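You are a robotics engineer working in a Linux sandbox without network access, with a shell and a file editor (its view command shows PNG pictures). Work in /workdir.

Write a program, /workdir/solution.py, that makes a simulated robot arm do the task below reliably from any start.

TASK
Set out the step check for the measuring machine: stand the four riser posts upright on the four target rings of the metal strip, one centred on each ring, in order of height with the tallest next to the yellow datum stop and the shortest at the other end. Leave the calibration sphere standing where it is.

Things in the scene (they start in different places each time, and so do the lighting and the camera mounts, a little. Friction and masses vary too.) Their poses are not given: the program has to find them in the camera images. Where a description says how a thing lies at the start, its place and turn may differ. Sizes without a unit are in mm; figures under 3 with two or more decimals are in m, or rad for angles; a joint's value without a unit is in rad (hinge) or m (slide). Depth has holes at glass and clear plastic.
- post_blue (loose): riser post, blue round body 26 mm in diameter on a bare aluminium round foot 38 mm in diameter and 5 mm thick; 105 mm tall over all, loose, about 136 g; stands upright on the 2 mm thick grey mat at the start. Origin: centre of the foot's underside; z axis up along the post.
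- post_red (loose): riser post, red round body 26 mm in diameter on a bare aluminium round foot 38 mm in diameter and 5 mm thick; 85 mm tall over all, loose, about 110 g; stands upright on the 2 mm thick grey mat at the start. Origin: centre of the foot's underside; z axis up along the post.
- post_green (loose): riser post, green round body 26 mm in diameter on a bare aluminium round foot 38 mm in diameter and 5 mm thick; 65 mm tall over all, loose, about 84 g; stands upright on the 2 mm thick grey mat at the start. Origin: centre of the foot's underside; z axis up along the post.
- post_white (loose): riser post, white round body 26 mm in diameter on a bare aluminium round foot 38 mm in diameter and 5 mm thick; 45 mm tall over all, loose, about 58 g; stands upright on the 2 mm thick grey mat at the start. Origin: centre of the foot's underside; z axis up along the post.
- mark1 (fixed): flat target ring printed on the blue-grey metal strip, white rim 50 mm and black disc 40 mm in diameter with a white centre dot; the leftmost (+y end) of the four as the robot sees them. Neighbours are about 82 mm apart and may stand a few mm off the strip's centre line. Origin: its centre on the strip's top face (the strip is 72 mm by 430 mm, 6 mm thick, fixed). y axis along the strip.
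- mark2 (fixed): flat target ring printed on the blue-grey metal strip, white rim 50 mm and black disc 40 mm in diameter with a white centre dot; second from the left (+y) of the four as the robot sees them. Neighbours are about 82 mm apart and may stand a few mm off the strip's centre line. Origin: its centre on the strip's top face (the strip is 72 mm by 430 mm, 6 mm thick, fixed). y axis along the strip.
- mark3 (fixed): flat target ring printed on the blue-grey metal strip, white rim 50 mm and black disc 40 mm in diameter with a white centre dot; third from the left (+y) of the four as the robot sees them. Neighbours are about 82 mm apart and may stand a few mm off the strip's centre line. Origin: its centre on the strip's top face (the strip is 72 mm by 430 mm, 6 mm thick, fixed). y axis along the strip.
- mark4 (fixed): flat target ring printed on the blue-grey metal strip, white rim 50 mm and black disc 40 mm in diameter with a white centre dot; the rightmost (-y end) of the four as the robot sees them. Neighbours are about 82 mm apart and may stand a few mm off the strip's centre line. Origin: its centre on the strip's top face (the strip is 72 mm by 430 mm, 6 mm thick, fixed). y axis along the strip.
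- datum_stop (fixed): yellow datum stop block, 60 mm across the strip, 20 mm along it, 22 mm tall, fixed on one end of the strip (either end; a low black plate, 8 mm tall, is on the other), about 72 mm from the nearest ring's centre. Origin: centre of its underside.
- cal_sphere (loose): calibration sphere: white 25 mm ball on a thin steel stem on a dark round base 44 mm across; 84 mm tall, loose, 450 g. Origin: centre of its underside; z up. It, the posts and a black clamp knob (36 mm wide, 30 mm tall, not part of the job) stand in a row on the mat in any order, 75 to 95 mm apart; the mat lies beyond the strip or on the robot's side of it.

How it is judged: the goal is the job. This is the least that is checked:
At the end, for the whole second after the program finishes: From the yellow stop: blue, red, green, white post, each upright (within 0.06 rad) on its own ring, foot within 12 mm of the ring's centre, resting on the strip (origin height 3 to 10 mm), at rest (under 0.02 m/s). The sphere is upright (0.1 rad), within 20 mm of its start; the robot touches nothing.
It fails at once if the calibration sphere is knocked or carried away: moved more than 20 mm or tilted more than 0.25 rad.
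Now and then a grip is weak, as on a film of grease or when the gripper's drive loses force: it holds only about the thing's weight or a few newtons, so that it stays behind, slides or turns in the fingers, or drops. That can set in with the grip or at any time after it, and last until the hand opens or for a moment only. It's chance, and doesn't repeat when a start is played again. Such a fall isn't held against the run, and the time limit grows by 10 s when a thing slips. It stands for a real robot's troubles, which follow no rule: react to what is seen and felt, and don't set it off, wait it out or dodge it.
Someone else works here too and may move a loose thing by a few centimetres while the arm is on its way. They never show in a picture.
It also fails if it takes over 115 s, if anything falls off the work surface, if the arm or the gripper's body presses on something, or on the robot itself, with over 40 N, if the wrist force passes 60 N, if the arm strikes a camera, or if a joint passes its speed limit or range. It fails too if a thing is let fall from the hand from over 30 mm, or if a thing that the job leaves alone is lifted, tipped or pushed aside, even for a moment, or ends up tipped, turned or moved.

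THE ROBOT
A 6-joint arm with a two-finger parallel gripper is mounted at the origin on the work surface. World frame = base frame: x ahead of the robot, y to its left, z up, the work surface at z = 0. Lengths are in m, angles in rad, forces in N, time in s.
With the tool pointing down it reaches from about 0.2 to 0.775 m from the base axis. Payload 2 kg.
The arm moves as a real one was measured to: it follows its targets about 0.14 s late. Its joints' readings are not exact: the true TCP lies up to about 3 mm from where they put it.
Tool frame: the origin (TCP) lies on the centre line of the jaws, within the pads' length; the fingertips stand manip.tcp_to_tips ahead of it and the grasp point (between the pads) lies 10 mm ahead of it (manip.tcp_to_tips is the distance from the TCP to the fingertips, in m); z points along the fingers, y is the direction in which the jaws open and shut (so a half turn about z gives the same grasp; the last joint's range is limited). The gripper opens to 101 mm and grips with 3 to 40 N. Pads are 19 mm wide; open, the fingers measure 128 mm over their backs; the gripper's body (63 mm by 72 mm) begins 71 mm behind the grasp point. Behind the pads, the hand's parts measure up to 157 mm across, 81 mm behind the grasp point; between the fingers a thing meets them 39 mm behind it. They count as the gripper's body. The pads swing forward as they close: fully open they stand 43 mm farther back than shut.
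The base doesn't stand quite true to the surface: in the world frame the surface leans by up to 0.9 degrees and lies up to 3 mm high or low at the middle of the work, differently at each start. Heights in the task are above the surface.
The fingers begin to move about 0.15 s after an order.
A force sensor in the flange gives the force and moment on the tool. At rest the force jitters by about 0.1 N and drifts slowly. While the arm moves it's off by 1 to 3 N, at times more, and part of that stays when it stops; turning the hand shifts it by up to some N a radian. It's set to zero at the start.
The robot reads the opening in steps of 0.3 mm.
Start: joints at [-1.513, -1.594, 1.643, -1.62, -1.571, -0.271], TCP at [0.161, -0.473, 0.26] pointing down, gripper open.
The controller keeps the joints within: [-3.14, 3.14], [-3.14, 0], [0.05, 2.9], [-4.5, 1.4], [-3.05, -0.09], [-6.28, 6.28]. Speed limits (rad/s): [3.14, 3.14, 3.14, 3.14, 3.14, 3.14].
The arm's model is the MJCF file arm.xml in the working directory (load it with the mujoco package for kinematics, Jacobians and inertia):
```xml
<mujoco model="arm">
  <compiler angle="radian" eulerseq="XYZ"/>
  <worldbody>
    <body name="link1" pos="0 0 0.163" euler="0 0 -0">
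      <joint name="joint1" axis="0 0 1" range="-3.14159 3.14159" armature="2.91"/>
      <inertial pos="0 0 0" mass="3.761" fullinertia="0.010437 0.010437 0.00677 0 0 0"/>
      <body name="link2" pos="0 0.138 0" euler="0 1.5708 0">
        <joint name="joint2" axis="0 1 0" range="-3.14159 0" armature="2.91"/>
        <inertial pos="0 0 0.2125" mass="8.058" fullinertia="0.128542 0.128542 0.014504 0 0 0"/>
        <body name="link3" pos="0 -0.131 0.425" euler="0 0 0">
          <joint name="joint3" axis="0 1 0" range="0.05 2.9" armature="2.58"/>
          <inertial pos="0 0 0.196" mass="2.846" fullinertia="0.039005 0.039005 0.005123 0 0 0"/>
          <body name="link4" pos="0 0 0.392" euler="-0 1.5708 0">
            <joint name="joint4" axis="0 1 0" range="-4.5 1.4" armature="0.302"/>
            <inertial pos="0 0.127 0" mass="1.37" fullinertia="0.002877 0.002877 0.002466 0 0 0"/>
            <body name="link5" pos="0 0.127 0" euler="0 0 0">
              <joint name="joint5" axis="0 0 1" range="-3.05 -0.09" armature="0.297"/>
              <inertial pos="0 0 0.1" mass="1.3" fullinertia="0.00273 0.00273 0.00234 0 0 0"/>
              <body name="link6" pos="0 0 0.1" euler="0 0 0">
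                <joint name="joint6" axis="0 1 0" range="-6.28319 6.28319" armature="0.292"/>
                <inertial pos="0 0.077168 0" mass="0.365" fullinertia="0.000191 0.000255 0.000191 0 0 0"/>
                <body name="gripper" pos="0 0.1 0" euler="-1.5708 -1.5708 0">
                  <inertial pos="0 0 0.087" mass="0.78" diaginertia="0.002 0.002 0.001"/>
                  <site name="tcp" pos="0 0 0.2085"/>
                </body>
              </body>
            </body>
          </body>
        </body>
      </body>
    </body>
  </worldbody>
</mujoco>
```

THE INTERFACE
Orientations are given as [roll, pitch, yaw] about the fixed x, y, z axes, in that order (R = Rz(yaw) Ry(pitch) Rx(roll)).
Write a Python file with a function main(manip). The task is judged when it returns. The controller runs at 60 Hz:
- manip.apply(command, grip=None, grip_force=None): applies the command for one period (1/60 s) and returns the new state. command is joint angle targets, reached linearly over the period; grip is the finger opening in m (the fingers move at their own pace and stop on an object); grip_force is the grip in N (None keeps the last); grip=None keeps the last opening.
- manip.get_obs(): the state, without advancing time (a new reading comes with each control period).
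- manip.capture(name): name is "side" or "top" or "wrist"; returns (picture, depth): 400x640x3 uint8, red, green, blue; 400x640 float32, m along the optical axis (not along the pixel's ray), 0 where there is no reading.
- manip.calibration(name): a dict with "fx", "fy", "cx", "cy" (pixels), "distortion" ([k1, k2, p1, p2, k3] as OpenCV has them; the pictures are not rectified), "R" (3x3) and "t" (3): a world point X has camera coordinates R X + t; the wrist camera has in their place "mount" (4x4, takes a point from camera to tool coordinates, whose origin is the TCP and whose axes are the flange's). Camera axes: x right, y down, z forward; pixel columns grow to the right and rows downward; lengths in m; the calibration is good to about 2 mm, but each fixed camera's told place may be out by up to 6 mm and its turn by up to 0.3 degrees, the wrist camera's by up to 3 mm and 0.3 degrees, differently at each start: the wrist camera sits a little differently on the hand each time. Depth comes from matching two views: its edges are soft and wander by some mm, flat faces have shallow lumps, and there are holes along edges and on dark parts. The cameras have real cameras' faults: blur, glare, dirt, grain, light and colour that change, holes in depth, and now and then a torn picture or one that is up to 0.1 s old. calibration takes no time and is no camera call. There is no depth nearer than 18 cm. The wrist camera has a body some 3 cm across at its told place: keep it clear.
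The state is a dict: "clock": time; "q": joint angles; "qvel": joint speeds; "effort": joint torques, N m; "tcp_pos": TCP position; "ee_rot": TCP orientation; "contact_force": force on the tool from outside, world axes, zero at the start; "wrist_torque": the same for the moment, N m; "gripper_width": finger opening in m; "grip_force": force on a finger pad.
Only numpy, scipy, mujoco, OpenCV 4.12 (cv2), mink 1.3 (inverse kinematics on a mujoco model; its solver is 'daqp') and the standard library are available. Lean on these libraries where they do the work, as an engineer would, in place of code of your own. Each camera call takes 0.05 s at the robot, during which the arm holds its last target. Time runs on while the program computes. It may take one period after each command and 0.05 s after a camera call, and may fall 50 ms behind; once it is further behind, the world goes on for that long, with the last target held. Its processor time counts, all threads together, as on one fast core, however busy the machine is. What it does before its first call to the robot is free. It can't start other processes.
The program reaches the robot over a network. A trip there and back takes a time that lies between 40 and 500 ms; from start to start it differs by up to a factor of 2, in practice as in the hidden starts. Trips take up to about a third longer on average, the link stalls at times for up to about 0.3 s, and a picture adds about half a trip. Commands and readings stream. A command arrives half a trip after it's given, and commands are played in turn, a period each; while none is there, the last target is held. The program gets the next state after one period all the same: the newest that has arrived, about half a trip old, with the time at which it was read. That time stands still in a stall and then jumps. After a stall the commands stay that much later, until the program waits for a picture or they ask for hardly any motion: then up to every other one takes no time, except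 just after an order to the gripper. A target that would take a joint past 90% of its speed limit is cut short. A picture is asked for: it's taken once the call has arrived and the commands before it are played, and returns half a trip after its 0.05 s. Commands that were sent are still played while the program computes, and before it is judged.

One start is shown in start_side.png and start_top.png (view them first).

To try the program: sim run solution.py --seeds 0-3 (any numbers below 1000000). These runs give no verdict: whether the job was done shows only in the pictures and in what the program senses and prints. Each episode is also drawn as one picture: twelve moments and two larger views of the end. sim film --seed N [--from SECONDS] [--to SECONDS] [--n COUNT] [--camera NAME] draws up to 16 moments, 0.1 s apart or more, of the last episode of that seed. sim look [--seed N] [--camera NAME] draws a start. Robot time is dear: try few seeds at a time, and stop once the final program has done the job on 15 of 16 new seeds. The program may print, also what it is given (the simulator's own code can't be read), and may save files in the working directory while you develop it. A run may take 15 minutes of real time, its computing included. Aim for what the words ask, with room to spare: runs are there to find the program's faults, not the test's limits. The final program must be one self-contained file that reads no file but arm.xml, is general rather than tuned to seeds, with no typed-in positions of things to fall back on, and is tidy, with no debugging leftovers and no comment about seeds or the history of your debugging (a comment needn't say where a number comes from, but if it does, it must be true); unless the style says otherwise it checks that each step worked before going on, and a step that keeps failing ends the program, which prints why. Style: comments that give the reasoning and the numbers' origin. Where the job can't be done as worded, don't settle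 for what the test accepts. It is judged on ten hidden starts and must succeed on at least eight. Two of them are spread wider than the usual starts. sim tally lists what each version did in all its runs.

View /workdir/start_side.png

View /workdir/start_top.png

```bash
cd /workdir; ls -la; sim --help; sim run --help; sim film --help; sim look --help; nproc; python3 -c "import sys; print(sys.version)"; pip list 2>/dev/null
```

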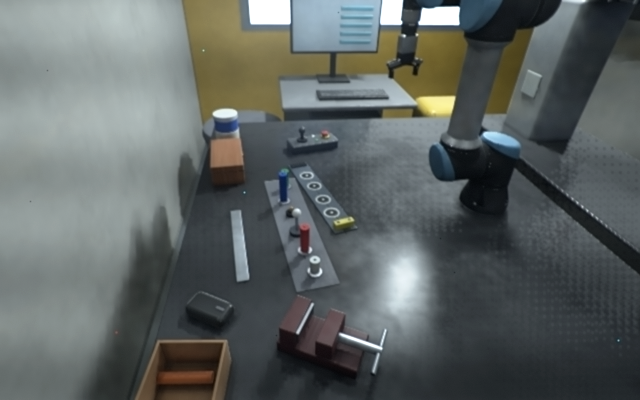

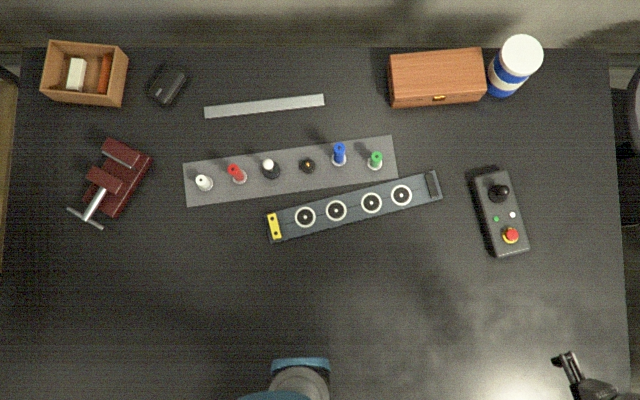

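```text
total 764
drwxr-xr-x  3 agent agent   4096 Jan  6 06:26 .
drwxr-xr-x 23 root  root    4096 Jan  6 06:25 ..
-rw-r--r--  1 agent agent   1909 Jan  1  1970 arm.xml
drwxr-xr-x  2 agent agent   4096 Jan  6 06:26 pics
-rw-r--r--  1 agent agent 276341 Jan  1  1970 start_side.png
-rw-r--r--  1 agent agent 484315 Jan  1  1970 start_top.png
usage: sim [-h] {run,look,film,tally} ...

positional arguments:
  {run,look,film,tally}

options:
  -h, --help            show this help message and exit
usage: sim run [-h] [--seeds SEEDS] [--film] program

positional arguments:
  program

options:
  -h, --help     show this help message and exit
  --seeds SEEDS
  --film
usage: sim film [-h] [--seed SEED] [--from START] [--to STOP] [--n N]
                [--camera CAMERA]

options:
  -h, --help       show this help message and exit
  --seed SEED
  --from START
  --to STOP
  --n N
  --camera CAMERA
usage: sim look [-h] [--seed SEED] [--camera CAMERA]

options:
  -h, --help       show this help message and exit
  --seed SEED
  --camera CAMERA
4
3.13.15 (main, Aug  5 2026, 12:25:43) [GCC 15.3.0]
```

```bash
cd /workdir; ls pics; for s in 1 2 3 4 5 6; do sim look --seed $s --camera top; done; sim look --seed 1 --camera wrist; sim look --seed 1; ls pics; sim tally
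```

```text
picture: /workdir/pics/look_1.png
picture: /workdir/pics/look_2.png
picture: /workdir/pics/look_3.png
picture: /workdir/pics/look_4.png
picture: /workdir/pics/look_5.png
picture: /workdir/pics/look_6.png
picture: /workdir/pics/look_7.png
picture: /workdir/pics/look_8.png
look_1.png
look_2.png
look_3.png
look_4.png
look_5.png
look_6.png
look_7.png
look_8.png
no runs yet
```

```bash
cd /workdir; python3 -c "
import cv2,numpy as np
ims=[cv2.imread(f'pics/look_{i}.png') for i in range(1,9)]
print([i.shape for i in ims])
ims=[cv2.resize(i,(640,400)) for i in ims]
cv2.imwrite('m.png',np.vstack([np.hstack(ims[i:i+2]) for i in range(0,8,2)]))"
```

View /workdir/m.png

```text
[(400, 640, 3), (400, 640, 3), (400, 640, 3), (400, 640, 3), (400, 640, 3), (400, 640, 3), (400, 640, 3), (400, 640, 3)]
```

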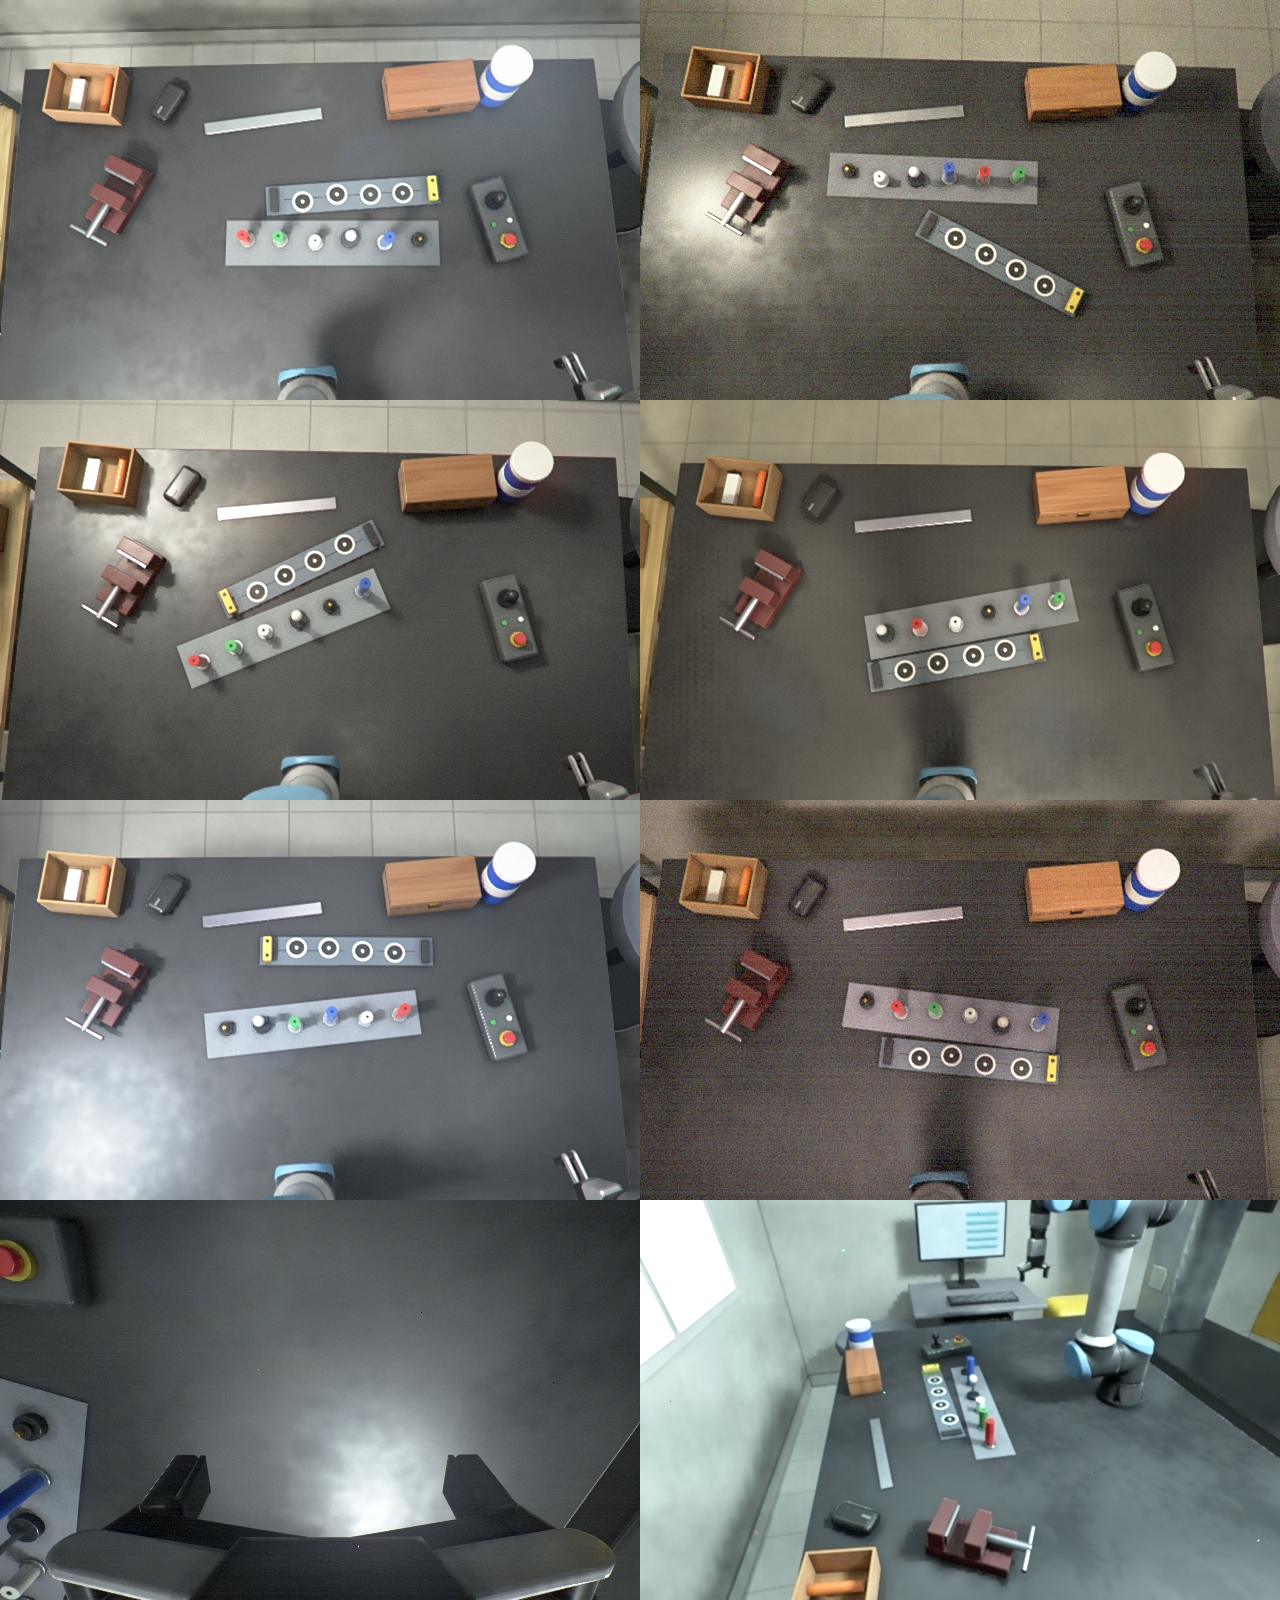

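```bash
cd /workdir; mkdir -p dev data; cat > dev/survey.py <<'EOF'
import numpy as np, mujoco, pickle, time, os
from scipy.spatial.transform import Rotation as Rot
m=mujoco.MjModel.from_xml_path('arm.xml'); d=mujoco.MjData(m)
def fk(q):
    d.qpos[:]=q; mujoco.mj_kinematics(m,d); mujoco.mj_comPos(m,d)
    return d.site_xpos[0].copy(), d.site_xmat[0].reshape(3,3).copy()
def ik(p,R,q):
    q=np.array(q,float); J=np.zeros((6,6))
    for i in range(50):
        p0,R0=fk(q); e=np.r_[p-p0,Rot.from_matrix(R@R0.T).as_rotvec()]
        if np.abs(e).max()<1e-6: break
        mujoco.mj_jacSite(m,d,J[:3],J[3:],0)
        dq=np.linalg.solve(J.T@J+1e-5*np.eye(6),J.T@e); q+=dq*min(1,.3/np.abs(dq).max())
    return q
def down(y): return Rot.from_euler('xyz',[np.pi,0,y]).as_matrix()
def main(manip):
    log=[];shots=[]
    s=manip.get_obs(); print(s, manip.tcp_to_tips, [a for a in dir(manip) if a[0]!='_'])
    print(fk(s['q']))
    cal={n:manip.calibration(n) for n in('top','side','wrist')}; print(cal)
    q=np.array(s['q'])
    def ap(q,**k):
        s=manip.apply(q,**k); log.append((np.array(q),k,s)); return s
    def shot(n):
        t=manip.get_obs()['clock']; im,dp=manip.capture(n); s=manip.get_obs(); shots.append((n,im,dp,s)); print(n,t,s['clock'],s['gripper_width'],manip.tcp_to_tips)
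    def go(p,y,T):
        nonlocal q
        q1=ik(np.array(p),down(y),q); n=int(T*60)
        for i in range(1,n+1):
            u=i/n; ap(q+(q1-q)*(10*u**3-15*u**4+6*u**5))
        q=q1; print(q.round(2))
        for i in range(50): ap(q)
    for n in('top','top','side','wrist'): shot(n)
    y0=s['ee_rot'][2]
    go([.45,0,.30],np.pi/2,2.5); shot('wrist'); shot('top'); shot('side')
    go([.45,0,.20],np.pi/2,1); shot('wrist')
    for w in(.07,.05,.026,0):
        for i in range(80): ap(q,grip=w)
        shot('wrist'); shot('side')
    for i in range(80): ap(q,grip=.06)
    go([.45,0.1,.20],np.pi/2,1); shot('wrist')
    go([.45,-0.1,.20],np.pi/2,1); shot('wrist')
    go([.45,0,.20],0,1.5); shot('wrist')
    go([.5,0,.20],-np.pi/2,1.5); shot('wrist')
    pickle.dump((cal,log,shots),open('data/survey_%d.pkl'%len(os.listdir('data')),'wb'))
EOF
sim run dev/survey.py --seeds 1; ls data pics
```

```text
seed 1: ran (24.54 s, 0.06 s of it while the program computed)
  peaks (forces smoothed over 0.04 s; joint_speed as a share of its limit): {'wrist_N': 1.19, 'joint_speed': 0.69}
  printed:
    {'clock': 0.0, 'q': array([-1.513296, -1.593888,  1.6434  , -1.620324, -1.570788, -0.271284]), 'qvel': array([-0.00011404,  0.00043264, -0.00113581, -0.00037205,  0.00173307,
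            0.0008349 ]), 'effort': array([ 2.77724838e-01, -2.12390574e+01, -2.25152159e+01, -2.40314448e+00,
            2.36330099e-02,  3.86685820e-03]), 'tcp_pos': array([ 0.1614644 , -0.4732143 ,  0.25999049]), 'ee_rot': array([-3.14158883e+00, -1.73313191e-05, -1.24201200e+00]), 'contact_force': array([0., 0., 0.]), 'wrist_torque': array([0.00502474, 0.00334963, 0.00189338]), 'grip_force': 0.0, 'gripper_width': 0.100719} 0.025 ['MotionError', 'apply', 'calibration', 'capture', 'get_obs', 'tcp_to_tips']
    (array([ 0.16146363, -0.47321377,  0.25998535]), array([[ 3.22896187e-01, -9.46434389e-01,  5.31511531e-06],
           [-9.46434389e-01, -3.22896187e-01, -9.02056759e-06],
           [ 1.02536058e-05, -2.11770102e-06, -1.00000000e+00]]))
    {'top': {'fx': 507.33333333333337, 'fy': 507.33333333333337, 'cx': 325.72222222222223, 'cy': 213.27777777777777, 'distortion': array([-0.0193,  0.    ,  0.    ,  0.    ,  0.    ]), 'R': array([[-1.99284970e-02, -9.99795769e-01, -3.35790663e-03],
           [-9.86245410e-01,  2.02093722e-02, -1.64047468e-01],
           [ 1.64081825e-01,  4.25005330e-05, -9.86446731e-01]]), 't': array([-0.01451348,  0.53564663,  1.15910837])}, 'side': {'fx': 366.47777777777776, 'fy': 366.47777777777776, 'cx': 319.5, 'cy': 199.5, 'distortion': array([-0.05,  0.06,  0.  ,  0.  ,  0.  ]), 'R': array([[-0.98490325,  0.17298732, -0.00640105],
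           [ 0.09973835,  0.53686088, -0.83775453],
           [-0.14148444, -0.82574559, -0.5460095 ]]), 't': array([ 0.53394462, -0.00677043,  1.22830525])}, 'wrist': {'fx': 359.06666666666666, 'fy': 358.73333333333335, 'cx': 320.3333333333333, 'cy': 201.28333333333333, 'distortion': array([-0.05332,  0.06138, -0.0001 ,  0.00027, -0.02009]), 'mount': array([[ 1.38796100e-04, -9.26016659e-01, -3.77482620e-01,
             8.39759217e-02],
           [ 9.99999527e-01, -2.34801201e-04,  9.43688105e-04,
            -4.69785677e-03],
           [-9.62504279e-04, -3.77482573e-01,  9.26016188e-01,
            -1.48565996e-01],
           [ 0.00000000e+00,  0.00000000e+00,  0.00000000e+00,
             1.00000000e+00]])}}
    top 0.0 0.1083 0.100719 0.025
    top 0.1083 0.2583 0.100719 0.025
    side 0.2583 0.4083 0.100719 0.025
    wrist 0.4083 0.55 0.100719 0.025
    [-0.3  -1.72  1.65 -1.51 -1.57 -1.87]
    wrist 3.8833 4.0417 0.100719 0.025
    top 4.0417 4.1833 0.100719 0.025
    side 4.1833 4.325 0.100719 0.025
    [-0.3  -1.7   1.9  -1.77 -1.57 -1.87]
    wrist 6.1583 6.3167 0.100719 0.025
    wrist 7.65 7.8083 0.07002900000000001 0.025
    side 7.8083 7.9667 0.07002900000000001 0.025
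    wrist 9.2917 9.4417 0.049941 0.025
    side 9.4417 9.5917 0.049941 0.025
    wrist 10.925 11.0833 0.025947 0.025
    side 11.0833 11.225 0.025947 0.025
    wrist 12.5583 12.7083 -0.0 0.025
    side 12.7083 12.8583 -0.0 0.025
    [-0.08 -1.67  1.87 -1.77 -1.57 -1.65]
    wrist 16.025 16.1917 0.059985000000000004 0.025
    [-0.51 -1.67  1.87 -1.77 -1.57 -2.08]
    wrist 18.0167 18.175 0.059985000000000004 0.025
    [-0.3  -1.7   1.9  -1.77 -1.57 -0.3 ]
    wrist 20.5167 20.6583 0.059985000000000004 0.025
    [-0.27 -1.58  1.78 -1.78 -1.57  1.3 ]
    wrist 22.9917 23.15 0.059985000000000004 0.025
seed 1 drawn, picture: /workdir/pics/film_1_1.png
1 run
data:
survey_0.pkl

pics:
film_1_1.png
look_1.png
look_2.png
look_3.png
look_4.png
look_5.png
look_6.png
look_7.png
look_8.png
```

```bash
cd /workdir; cat > dev/v.py <<'EOF'
import pickle,cv2,numpy as np
cal,log,shots=pickle.load(open('data/survey_0.pkl','rb'))
def dv(dp,lo,hi):
    c=cv2.applyColorMap(np.clip((dp-lo)/(hi-lo)*255,0,255).astype(np.uint8),cv2.COLORMAP_TURBO); c[dp==0]=0; return c
W=[s for s in shots if s[0]=='wrist']
rows=[np.hstack([s[1][...,::-1],dv(s[2],.15,.55)]) for s in W]
cv2.imwrite('m.png',np.vstack([rows[i] for i in (1,2,5,9)]))
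cv2.imwrite('m2.png',np.vstack([np.hstack([W[3][1],W[4][1]])[...,::-1],np.hstack([W[6][1],W[10][1]])[...,::-1],np.hstack([shots[0][1][...,::-1],dv(shots[0][2],1.0,1.35)])]))
for l in log[150+50+60+50:][:330:4]: print(round(l[2]['clock'],2),l[1],round(l[2]['gripper_width'],4),round(l[2]['grip_force'],1),end=' | ')
EOF
python3 dev/v.py
```

View /workdir/m.png

View /workdir/m2.png

View /workdir/pics/film_1_1.png

```text
6.33 {'grip': 0.07} 0.1007 0.0 | 6.4 {'grip': 0.07} 0.1007 0.0 | 6.47 {'grip': 0.07} 0.1007 0.0 | 6.54 {'grip': 0.07} 0.1004 0.0 | 6.61 {'grip': 0.07} 0.0965 0.0 | 6.67 {'grip': 0.07} 0.0918 0.0 | 6.73 {'grip': 0.07} 0.0848 0.0 | 6.81 {'grip': 0.07} 0.0753 0.0 | 6.87 {'grip': 0.07} 0.07 0.0 | 6.94 {'grip': 0.07} 0.07 0.0 | 7.01 {'grip': 0.07} 0.07 0.0 | 7.07 {'grip': 0.07} 0.07 0.0 | 7.13 {'grip': 0.07} 0.07 0.0 | 7.2 {'grip': 0.07} 0.07 0.0 | 7.28 {'grip': 0.07} 0.07 0.0 | 7.33 {'grip': 0.07} 0.07 0.0 | 7.4 {'grip': 0.07} 0.07 0.0 | 7.47 {'grip': 0.07} 0.07 0.0 | 7.53 {'grip': 0.07} 0.07 0.0 | 7.61 {'grip': 0.07} 0.07 0.0 | 7.97 {'grip': 0.05} 0.07 0.0 | 8.04 {'grip': 0.05} 0.07 0.0 | 8.11 {'grip': 0.05} 0.07 0.0 | 8.18 {'grip': 0.05} 0.07 0.0 | 8.24 {'grip': 0.05} 0.0628 0.0 | 8.31 {'grip': 0.05} 0.0544 0.0 | 8.38 {'grip': 0.05} 0.0499 0.0 | 8.45 {'grip': 0.05} 0.0499 0.0 | 8.51 {'grip': 0.05} 0.0499 0.0 | 8.57 {'grip': 0.05} 0.0499 0.0 | 8.64 {'grip': 0.05} 0.0499 0.0 | 8.71 {'grip': 0.05} 0.0499 0.0 | 8.78 {'grip': 0.05} 0.0499 0.0 | 8.84 {'grip': 0.05} 0.0499 0.0 | 8.91 {'grip': 0.05} 0.0499 0.0 | 8.97 {'grip': 0.05} 0.0499 0.0 | 9.04 {'grip': 0.05} 0.0499 0.0 | 9.12 {'grip': 0.05} 0.0499 0.0 | 9.18 {'grip': 0.05} 0.0499 0.0 | 9.24 {'grip': 0.05} 0.0499 0.0 | 9.61 {'grip': 0.026} 0.0499 0.0 | 9.68 {'grip': 0.026} 0.0499 0.0 | 9.74 {'grip': 0.026} 0.0499 0.0 | 9.81 {'grip': 0.026} 0.0499 0.0 | 9.88 {'grip': 0.026} 0.043 0.0 | 9.94 {'grip': 0.026} 0.0343 0.0 | 10.01 {'grip': 0.026} 0.0265 0.0 | 10.07 {'grip': 0.026} 0.0259 0.0 | 10.14 {'grip': 0.026}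 0.0259 0.0 | 10.21 {'grip': 0.026} 0.0259 0.0 | 10.28 {'grip': 0.026} 0.0259 0.0 | 10.34 {'grip': 0.026} 0.0259 0.0 | 10.41 {'grip': 0.026} 0.0259 0.0 | 10.47 {'grip': 0.026} 0.0259 0.0 | 10.54 {'grip': 0.026} 0.0259 0.0 | 10.61 {'grip': 0.026} 0.0259 0.0 | 10.68 {'grip': 0.026} 0.0259 0.0 | 10.74 {'grip': 0.026} 0.0259 0.0 | 10.81 {'grip': 0.026} 0.0259 0.0 | 10.88 {'grip': 0.026} 0.0259 0.0 | 11.24 {'grip': 0} 0.0259 0.0 | 11.32 {'grip': 0} 0.0259 0.0 | 11.38 {'grip': 0} 0.0259 0.0 | 11.44 {'grip': 0} 0.0259 0.0 | 11.51 {'grip': 0} 0.0198 0.0 | 11.57 {'grip': 0} 0.0114 0.0 | 11.64 {'grip': 0} 0.0031 0.0 | 11.71 {'grip': 0} 0.0 0.0 | 11.78 {'grip': 0} -0.0 0.0 | 11.84 {'grip': 0} -0.0 0.0 | 11.91 {'grip': 0} -0.0 0.0 | 11.98 {'grip': 0} -0.0 0.0 | 12.05 {'grip': 0} -0.0 0.0 | 12.12 {'grip': 0} -0.0 0.0 | 12.18 {'grip': 0} -0.0 0.0 | 12.24 {'grip': 0} -0.0 0.0 | 12.31 {'grip': 0} -0.0 0.0 | 12.38 {'grip': 0} -0.0 0.0 | 12.44 {'grip': 0} -0.0 0.0 | 12.51 {'grip': 0} -0.0 0.0 | 12.88 {'grip': 0.06} -0.0 0.0 | 12.94 {'grip': 0.06} -0.0 0.0 | 13.01 {'grip': 0.06} -0.0 0.0 |
```

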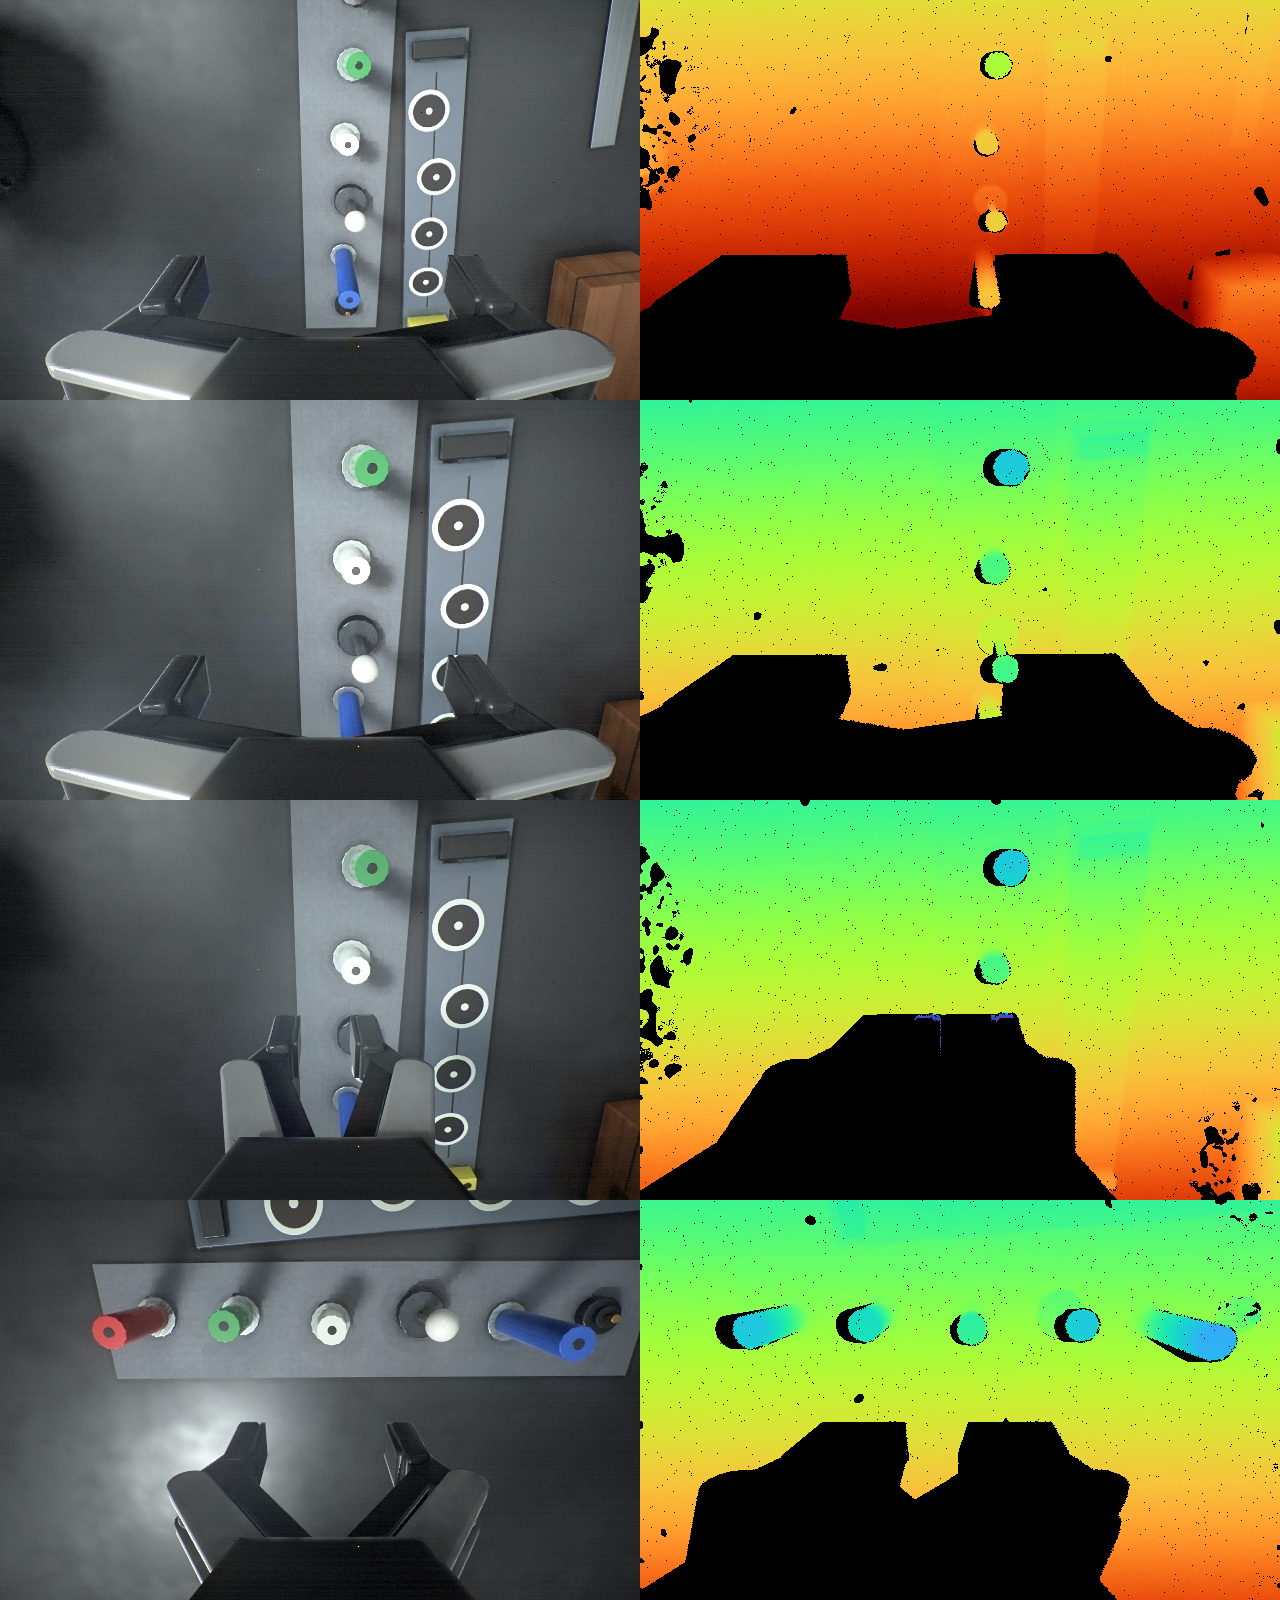

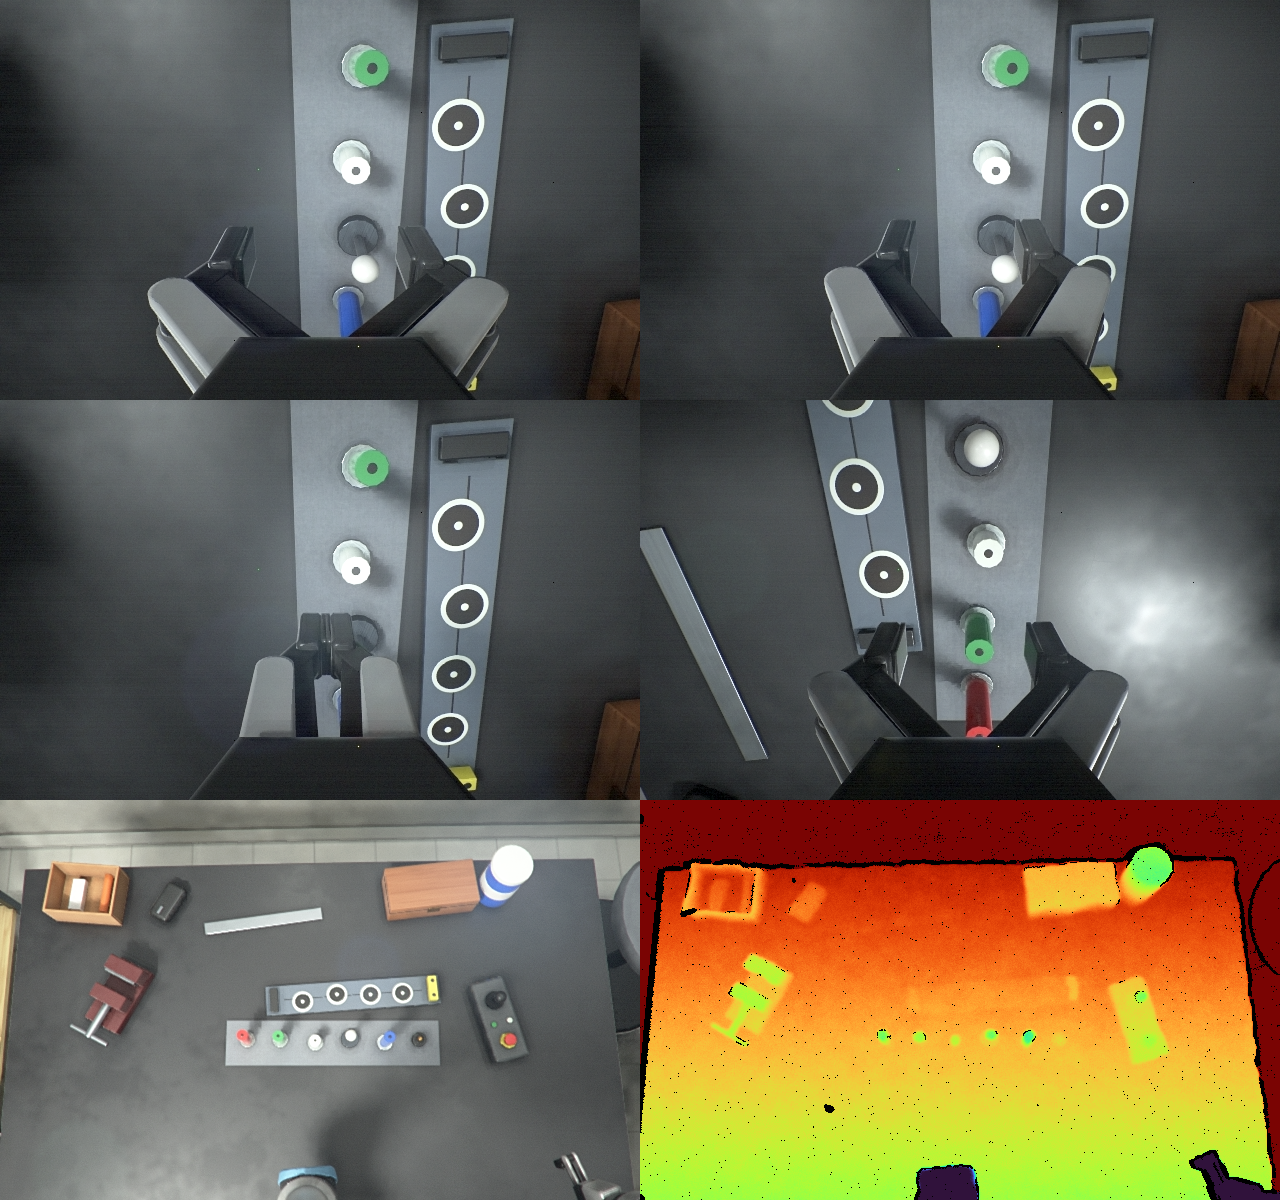

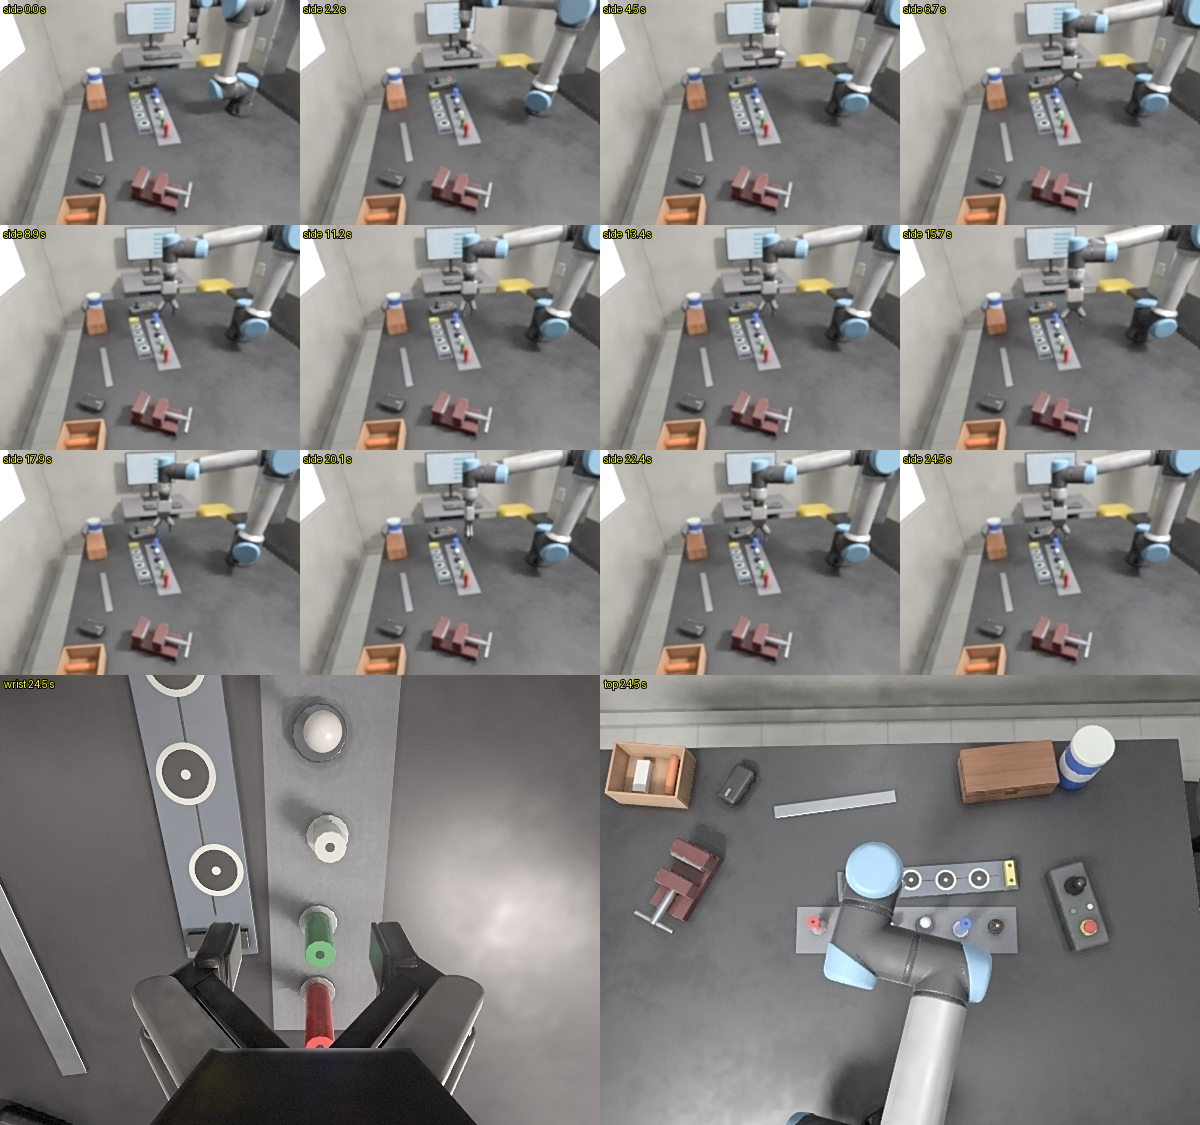

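```bash
cd /workdir; cat > dev/a.py <<'EOF'
import pickle,cv2,numpy as np
from scipy.spatial.transform import Rotation as Rot
from scipy import ndimage as ni
np.set_printoptions(precision=4,suppress=True,linewidth=150)
cal,log,shots=pickle.load(open('data/survey_0.pkl','rb'))
def cloud(n,dp,s):
    c=cal[n];K=np.array([[c['fx'],0,c['cx']],[0,c['fy'],c['cy']],[0,0,1]])
    uv=np.stack(np.meshgrid(np.arange(640.),np.arange(400.)),-1).reshape(-1,1,2)
    r=cv2.undistortPoints(uv,K,c['distortion']).reshape(400,640,2); r=np.dstack([r,np.ones((400,640))])
    if n=='wrist':
        R=Rot.from_euler('xyz',s['ee_rot']).as_matrix(); Rc=R@c['mount'][:3,:3]; o=s['tcp_pos']+R@c['mount'][:3,3]
    else: Rc=c['R'].T;o=-Rc@c['t']
    return (r*dp[...,None])@Rc.T+o,o
hs=[]
for n,im,dp,s in shots:
    P,o=cloud(n,dp,s); ok=(dp>0)&(np.abs(P[...,2])<.015)&(P[...,0]>.2)&(P[...,0]<.8)&(abs(P[...,1])<.4)
    X=P[ok];A=np.c_[X[:,0]-.45,X[:,1],np.ones(len(X))];w=np.ones(len(X),bool)
    for t in(.006,.004,.002,.0015,.0015):
        c=np.linalg.lstsq(A[w],X[w,2],rcond=None)[0]; w=abs(X[:,2]-A@c)<t*(1 if n=='wrist' else 3)
    H=P[...,2]-(c[0]*(P[...,0]-.45)+c[1]*P[...,1]+c[2]);H[dp==0]=-1
    print(n,o,'plane',c,'sd',(X[w,2]-A[w]@c).std().round(4))
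    lab,k=ni.label((H>.035)&(H<.13)&(abs(P[...,0]-.45)<.1)&(abs(P[...,1])<.28))
    for i in range(1,k+1):
        mk=lab==i
        if mk.sum()<30 or n=='side':continue
        t=np.percentile(H[mk],90);mk&=H>t-.005
        print('    ',mk.sum(),P[mk].mean(0),np.median(H[mk]).round(4),im[mk].mean(0).round())
    v=cv2.applyColorMap(np.clip((H+.004)/.014*255,0,255).astype(np.uint8),cv2.COLORMAP_TURBO);hs.append(v)
cv2.imwrite('m.png',np.vstack([np.hstack([hs[0],hs[4]]),np.hstack([hs[7],hs[-2]])]))
L=log[:200]
for l in L[120:200:5]: print(round(l[2]['clock'],2),l[0]-l[2]['q'],l[2]['contact_force'])
EOF
python3 dev/a.py
```

View /workdir/m.png

```text
top [ 0.3378 -0.0254  1.2312] plane [-0.0129  0.004  -0.0008] sd 0.0023
     29 [ 0.4786 -0.0813  0.0832] 0.0848 [255. 255. 255.]
     41 [0.4822 0.1669 0.0827] 0.0829 [242. 121. 117.]
     46 [ 0.4712 -0.1638  0.1019] 0.1034 [112. 147. 223.]
     36 [0.4796 0.0827 0.0645] 0.0648 [133. 219. 147.]
     27 [0.472  0.0017 0.0473] 0.048 [241. 241. 239.]
top [ 0.3378 -0.0254  1.2312] plane [-0.0132  0.0041 -0.0007] sd 0.0023
     36 [ 0.4802 -0.0827  0.0811] 0.0829 [252. 252. 251.]
     40 [0.4839 0.1661 0.0853] 0.0857 [241. 118. 114.]
     40 [ 0.4711 -0.164   0.1058] 0.1073 [110. 145. 222.]
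     31 [0.4803 0.0849 0.0661] 0.0665 [126. 210. 139.]
     34 [0.4708 0.0021 0.0447] 0.045 [243. 243. 241.]
side [0.7003 0.9255 0.6684] plane [-0.0143 -0.0036 -0.0019] sd 0.002
wrist [ 0.193  -0.5512  0.4086] plane [-0.0091  0.0092  0.0053] sd 0.0007
     77 [ 0.4545 -0.1707  0.0711] 0.0675 [ 26.  50. 105.]
wrist [0.4453 0.084  0.4486] plane [-0.0137 -0.0025  0.0015] sd 0.0008
     465 [0.4825 0.0758 0.0673] 0.0665 [111. 197. 132.]
     350 [ 0.4751 -0.0086  0.0477] 0.0467 [241. 242. 242.]
     220 [ 0.4854 -0.0903  0.0851] 0.084 [250. 252. 250.]
     327 [ 0.4788 -0.1758  0.1076] 0.1063 [ 87. 128. 216.]
top [ 0.3378 -0.0254  1.2312] plane [-0.0135  0.004  -0.0006] sd 0.0023
     9 [0.4891 0.1714 0.0801] 0.0809 [241. 106. 103.]
     36 [ 0.4781 -0.0822  0.081 ] 0.0816 [254. 254. 252.]
     44 [ 0.4724 -0.165   0.1026] 0.1041 [113. 147. 222.]
side [0.7003 0.9255 0.6684] plane [-0.0147 -0.0027 -0.0022] sd 0.0021
wrist [0.4453 0.084  0.3486] plane [-0.0138 -0.002   0.0013] sd 0.0007
     885 [0.4824 0.0763 0.0673] 0.0667 [106. 191. 127.]
     585 [ 0.4754 -0.0085  0.0476] 0.0468 [242. 243. 242.]
     358 [ 0.4849 -0.0902  0.0849] 0.084 [244. 247. 244.]
     78 [ 0.4763 -0.1667  0.0484] 0.0472 [ 61.  96. 181.]
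wrist [0.4453 0.084  0.3486] plane [-0.0138 -0.002   0.0013] sd 0.0007
     892 [0.4824 0.0762 0.0674] 0.0667 [103. 178. 124.]
     610 [ 0.4755 -0.0083  0.0477] 0.0468 [241. 243. 243.]
side [0.7003 0.9255 0.6684] plane [-0.0142 -0.0037 -0.002 ] sd 0.0021
wrist [0.4453 0.084  0.3486] plane [-0.0137 -0.0019  0.0013] sd 0.0007
     901 [0.4823 0.0763 0.0673] 0.0667 [103. 179. 124.]
     582 [ 0.4753 -0.0084  0.0477] 0.0468 [242. 243. 243.]
side [0.7003 0.9255 0.6684] plane [-0.0141 -0.0032 -0.0024] sd 0.002
wrist [0.4453 0.084  0.3486] plane [-0.0137 -0.002   0.0013] sd 0.0007
     890 [0.4824 0.0762 0.0673] 0.0667 [ 97. 170. 117.]
     578 [ 0.4755 -0.0085  0.0477] 0.0469 [236. 242. 240.]
side [0.7003 0.9255 0.6684] plane [-0.0144 -0.0033 -0.002 ] sd 0.0021
wrist [0.4453 0.084  0.3486] plane [-0.0138 -0.002   0.0013] sd 0.0007
     888 [0.4825 0.0764 0.0673] 0.0667 [105. 182. 126.]
     601 [ 0.4755 -0.0084  0.0476] 0.0468 [242. 243. 243.]
side [0.7003 0.9255 0.6684] plane [-0.0149 -0.0037 -0.002 ] sd 0.0021
wrist [0.4453 0.184  0.3486] plane [-0.0141 -0.0027  0.0014] sd 0.0007
     924 [0.4845 0.1567 0.0871] 0.0867 [224.  99.  99.]
     652 [0.4852 0.0776 0.0673] 0.0668 [123. 204. 143.]
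wrist [ 0.4453 -0.016   0.3486] plane [-0.0136 -0.0018  0.0012] sd 0.0007
     815 [ 0.4727 -0.0098  0.0473] 0.0466 [235. 239. 238.]
     530 [ 0.4817 -0.0923  0.0849] 0.0842 [248. 250. 249.]
wrist [0.534  0.0047 0.3486] plane [-0.0111 -0.0006  0.0019] sd 0.0008
     820 [0.4841 0.08   0.0675] 0.0662 [104. 171. 122.]
     935 [0.4836 0.1591 0.0872] 0.0859 [183.  84.  85.]
     532 [ 0.4861 -0.0868  0.0847] 0.0832 [219. 224. 218.]
     1067 [ 0.4795 -0.171   0.1069] 0.1055 [ 57.  88. 162.]
     678 [ 0.4767 -0.0044  0.0476] 0.0461 [215. 224. 217.]
wrist [ 0.5047 -0.084   0.3486] plane [-0.0127  0.0023  0.0011] sd 0.0007
     732 [ 0.4903 -0.0895  0.0843] 0.084 [208. 214. 208.]
     627 [ 0.4811 -0.0068  0.0474] 0.0469 [226. 234. 228.]
     94 [0.4971 0.0755 0.067 ] 0.0666 [ 88. 156. 107.]
2.57 [ 0.0989 -0.01    0.0008  0.0093 -0.0001 -0.1314] [-1.8506  9.5435 -1.3605]
2.65 [ 0.0802 -0.008   0.0006  0.0075 -0.0001 -0.1066] [-2.2138  9.5256  1.1393]
2.73 [ 0.0617 -0.0062  0.0005  0.0058 -0.     -0.0821] [-3.8851  8.7005  0.6569]
2.82 [ 0.0441 -0.0043  0.0003  0.0042 -0.0001 -0.0589] [-4.1741  8.636   0.9545]
2.9 [ 0.0284 -0.0028  0.0002  0.0027 -0.     -0.0381] [-4.8257  9.5867 -0.1779]
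2.98 [ 0.0157 -0.0015  0.0001  0.0015 -0.0001 -0.0212] [-4.7082  8.8678 -0.2008]
3.07 [ 0.0069 -0.0006  0.0001  0.0007 -0.     -0.0095] [-4.5374  8.967   0.24  ]
3.15 [ 0.0024 -0.0001  0.      0.0003  0.     -0.0035] [-3.8591  9.1857  0.0611]
3.23 [ 0.0007 -0.0001  0.      0.0001 -0.     -0.0011] [-3.7899  8.7161 -0.2931]
3.33 [ 0.0001  0.     -0.      0.      0.     -0.0003] [-4.2098  8.617   0.0211]
3.4 [ 0.      0.     -0.     -0.     -0.     -0.0001] [-4.2406  8.5793  0.2584]
3.48 [ 0. -0. -0. -0.  0. -0.] [-4.1468  8.7226  0.0311]
3.57 [ 0. -0. -0.  0.  0. -0.] [-4.2336  8.6084 -0.1928]
3.66 [ 0.  0. -0. -0.  0. -0.] [-4.2432  8.54   -0.1812]
3.73 [ 0. -0. -0.  0. -0.  0.] [-4.32    8.5824 -0.0118]
3.82 [ 0. -0. -0.  0.  0.  0.] [-3.8863  8.555  -0.1598]
```

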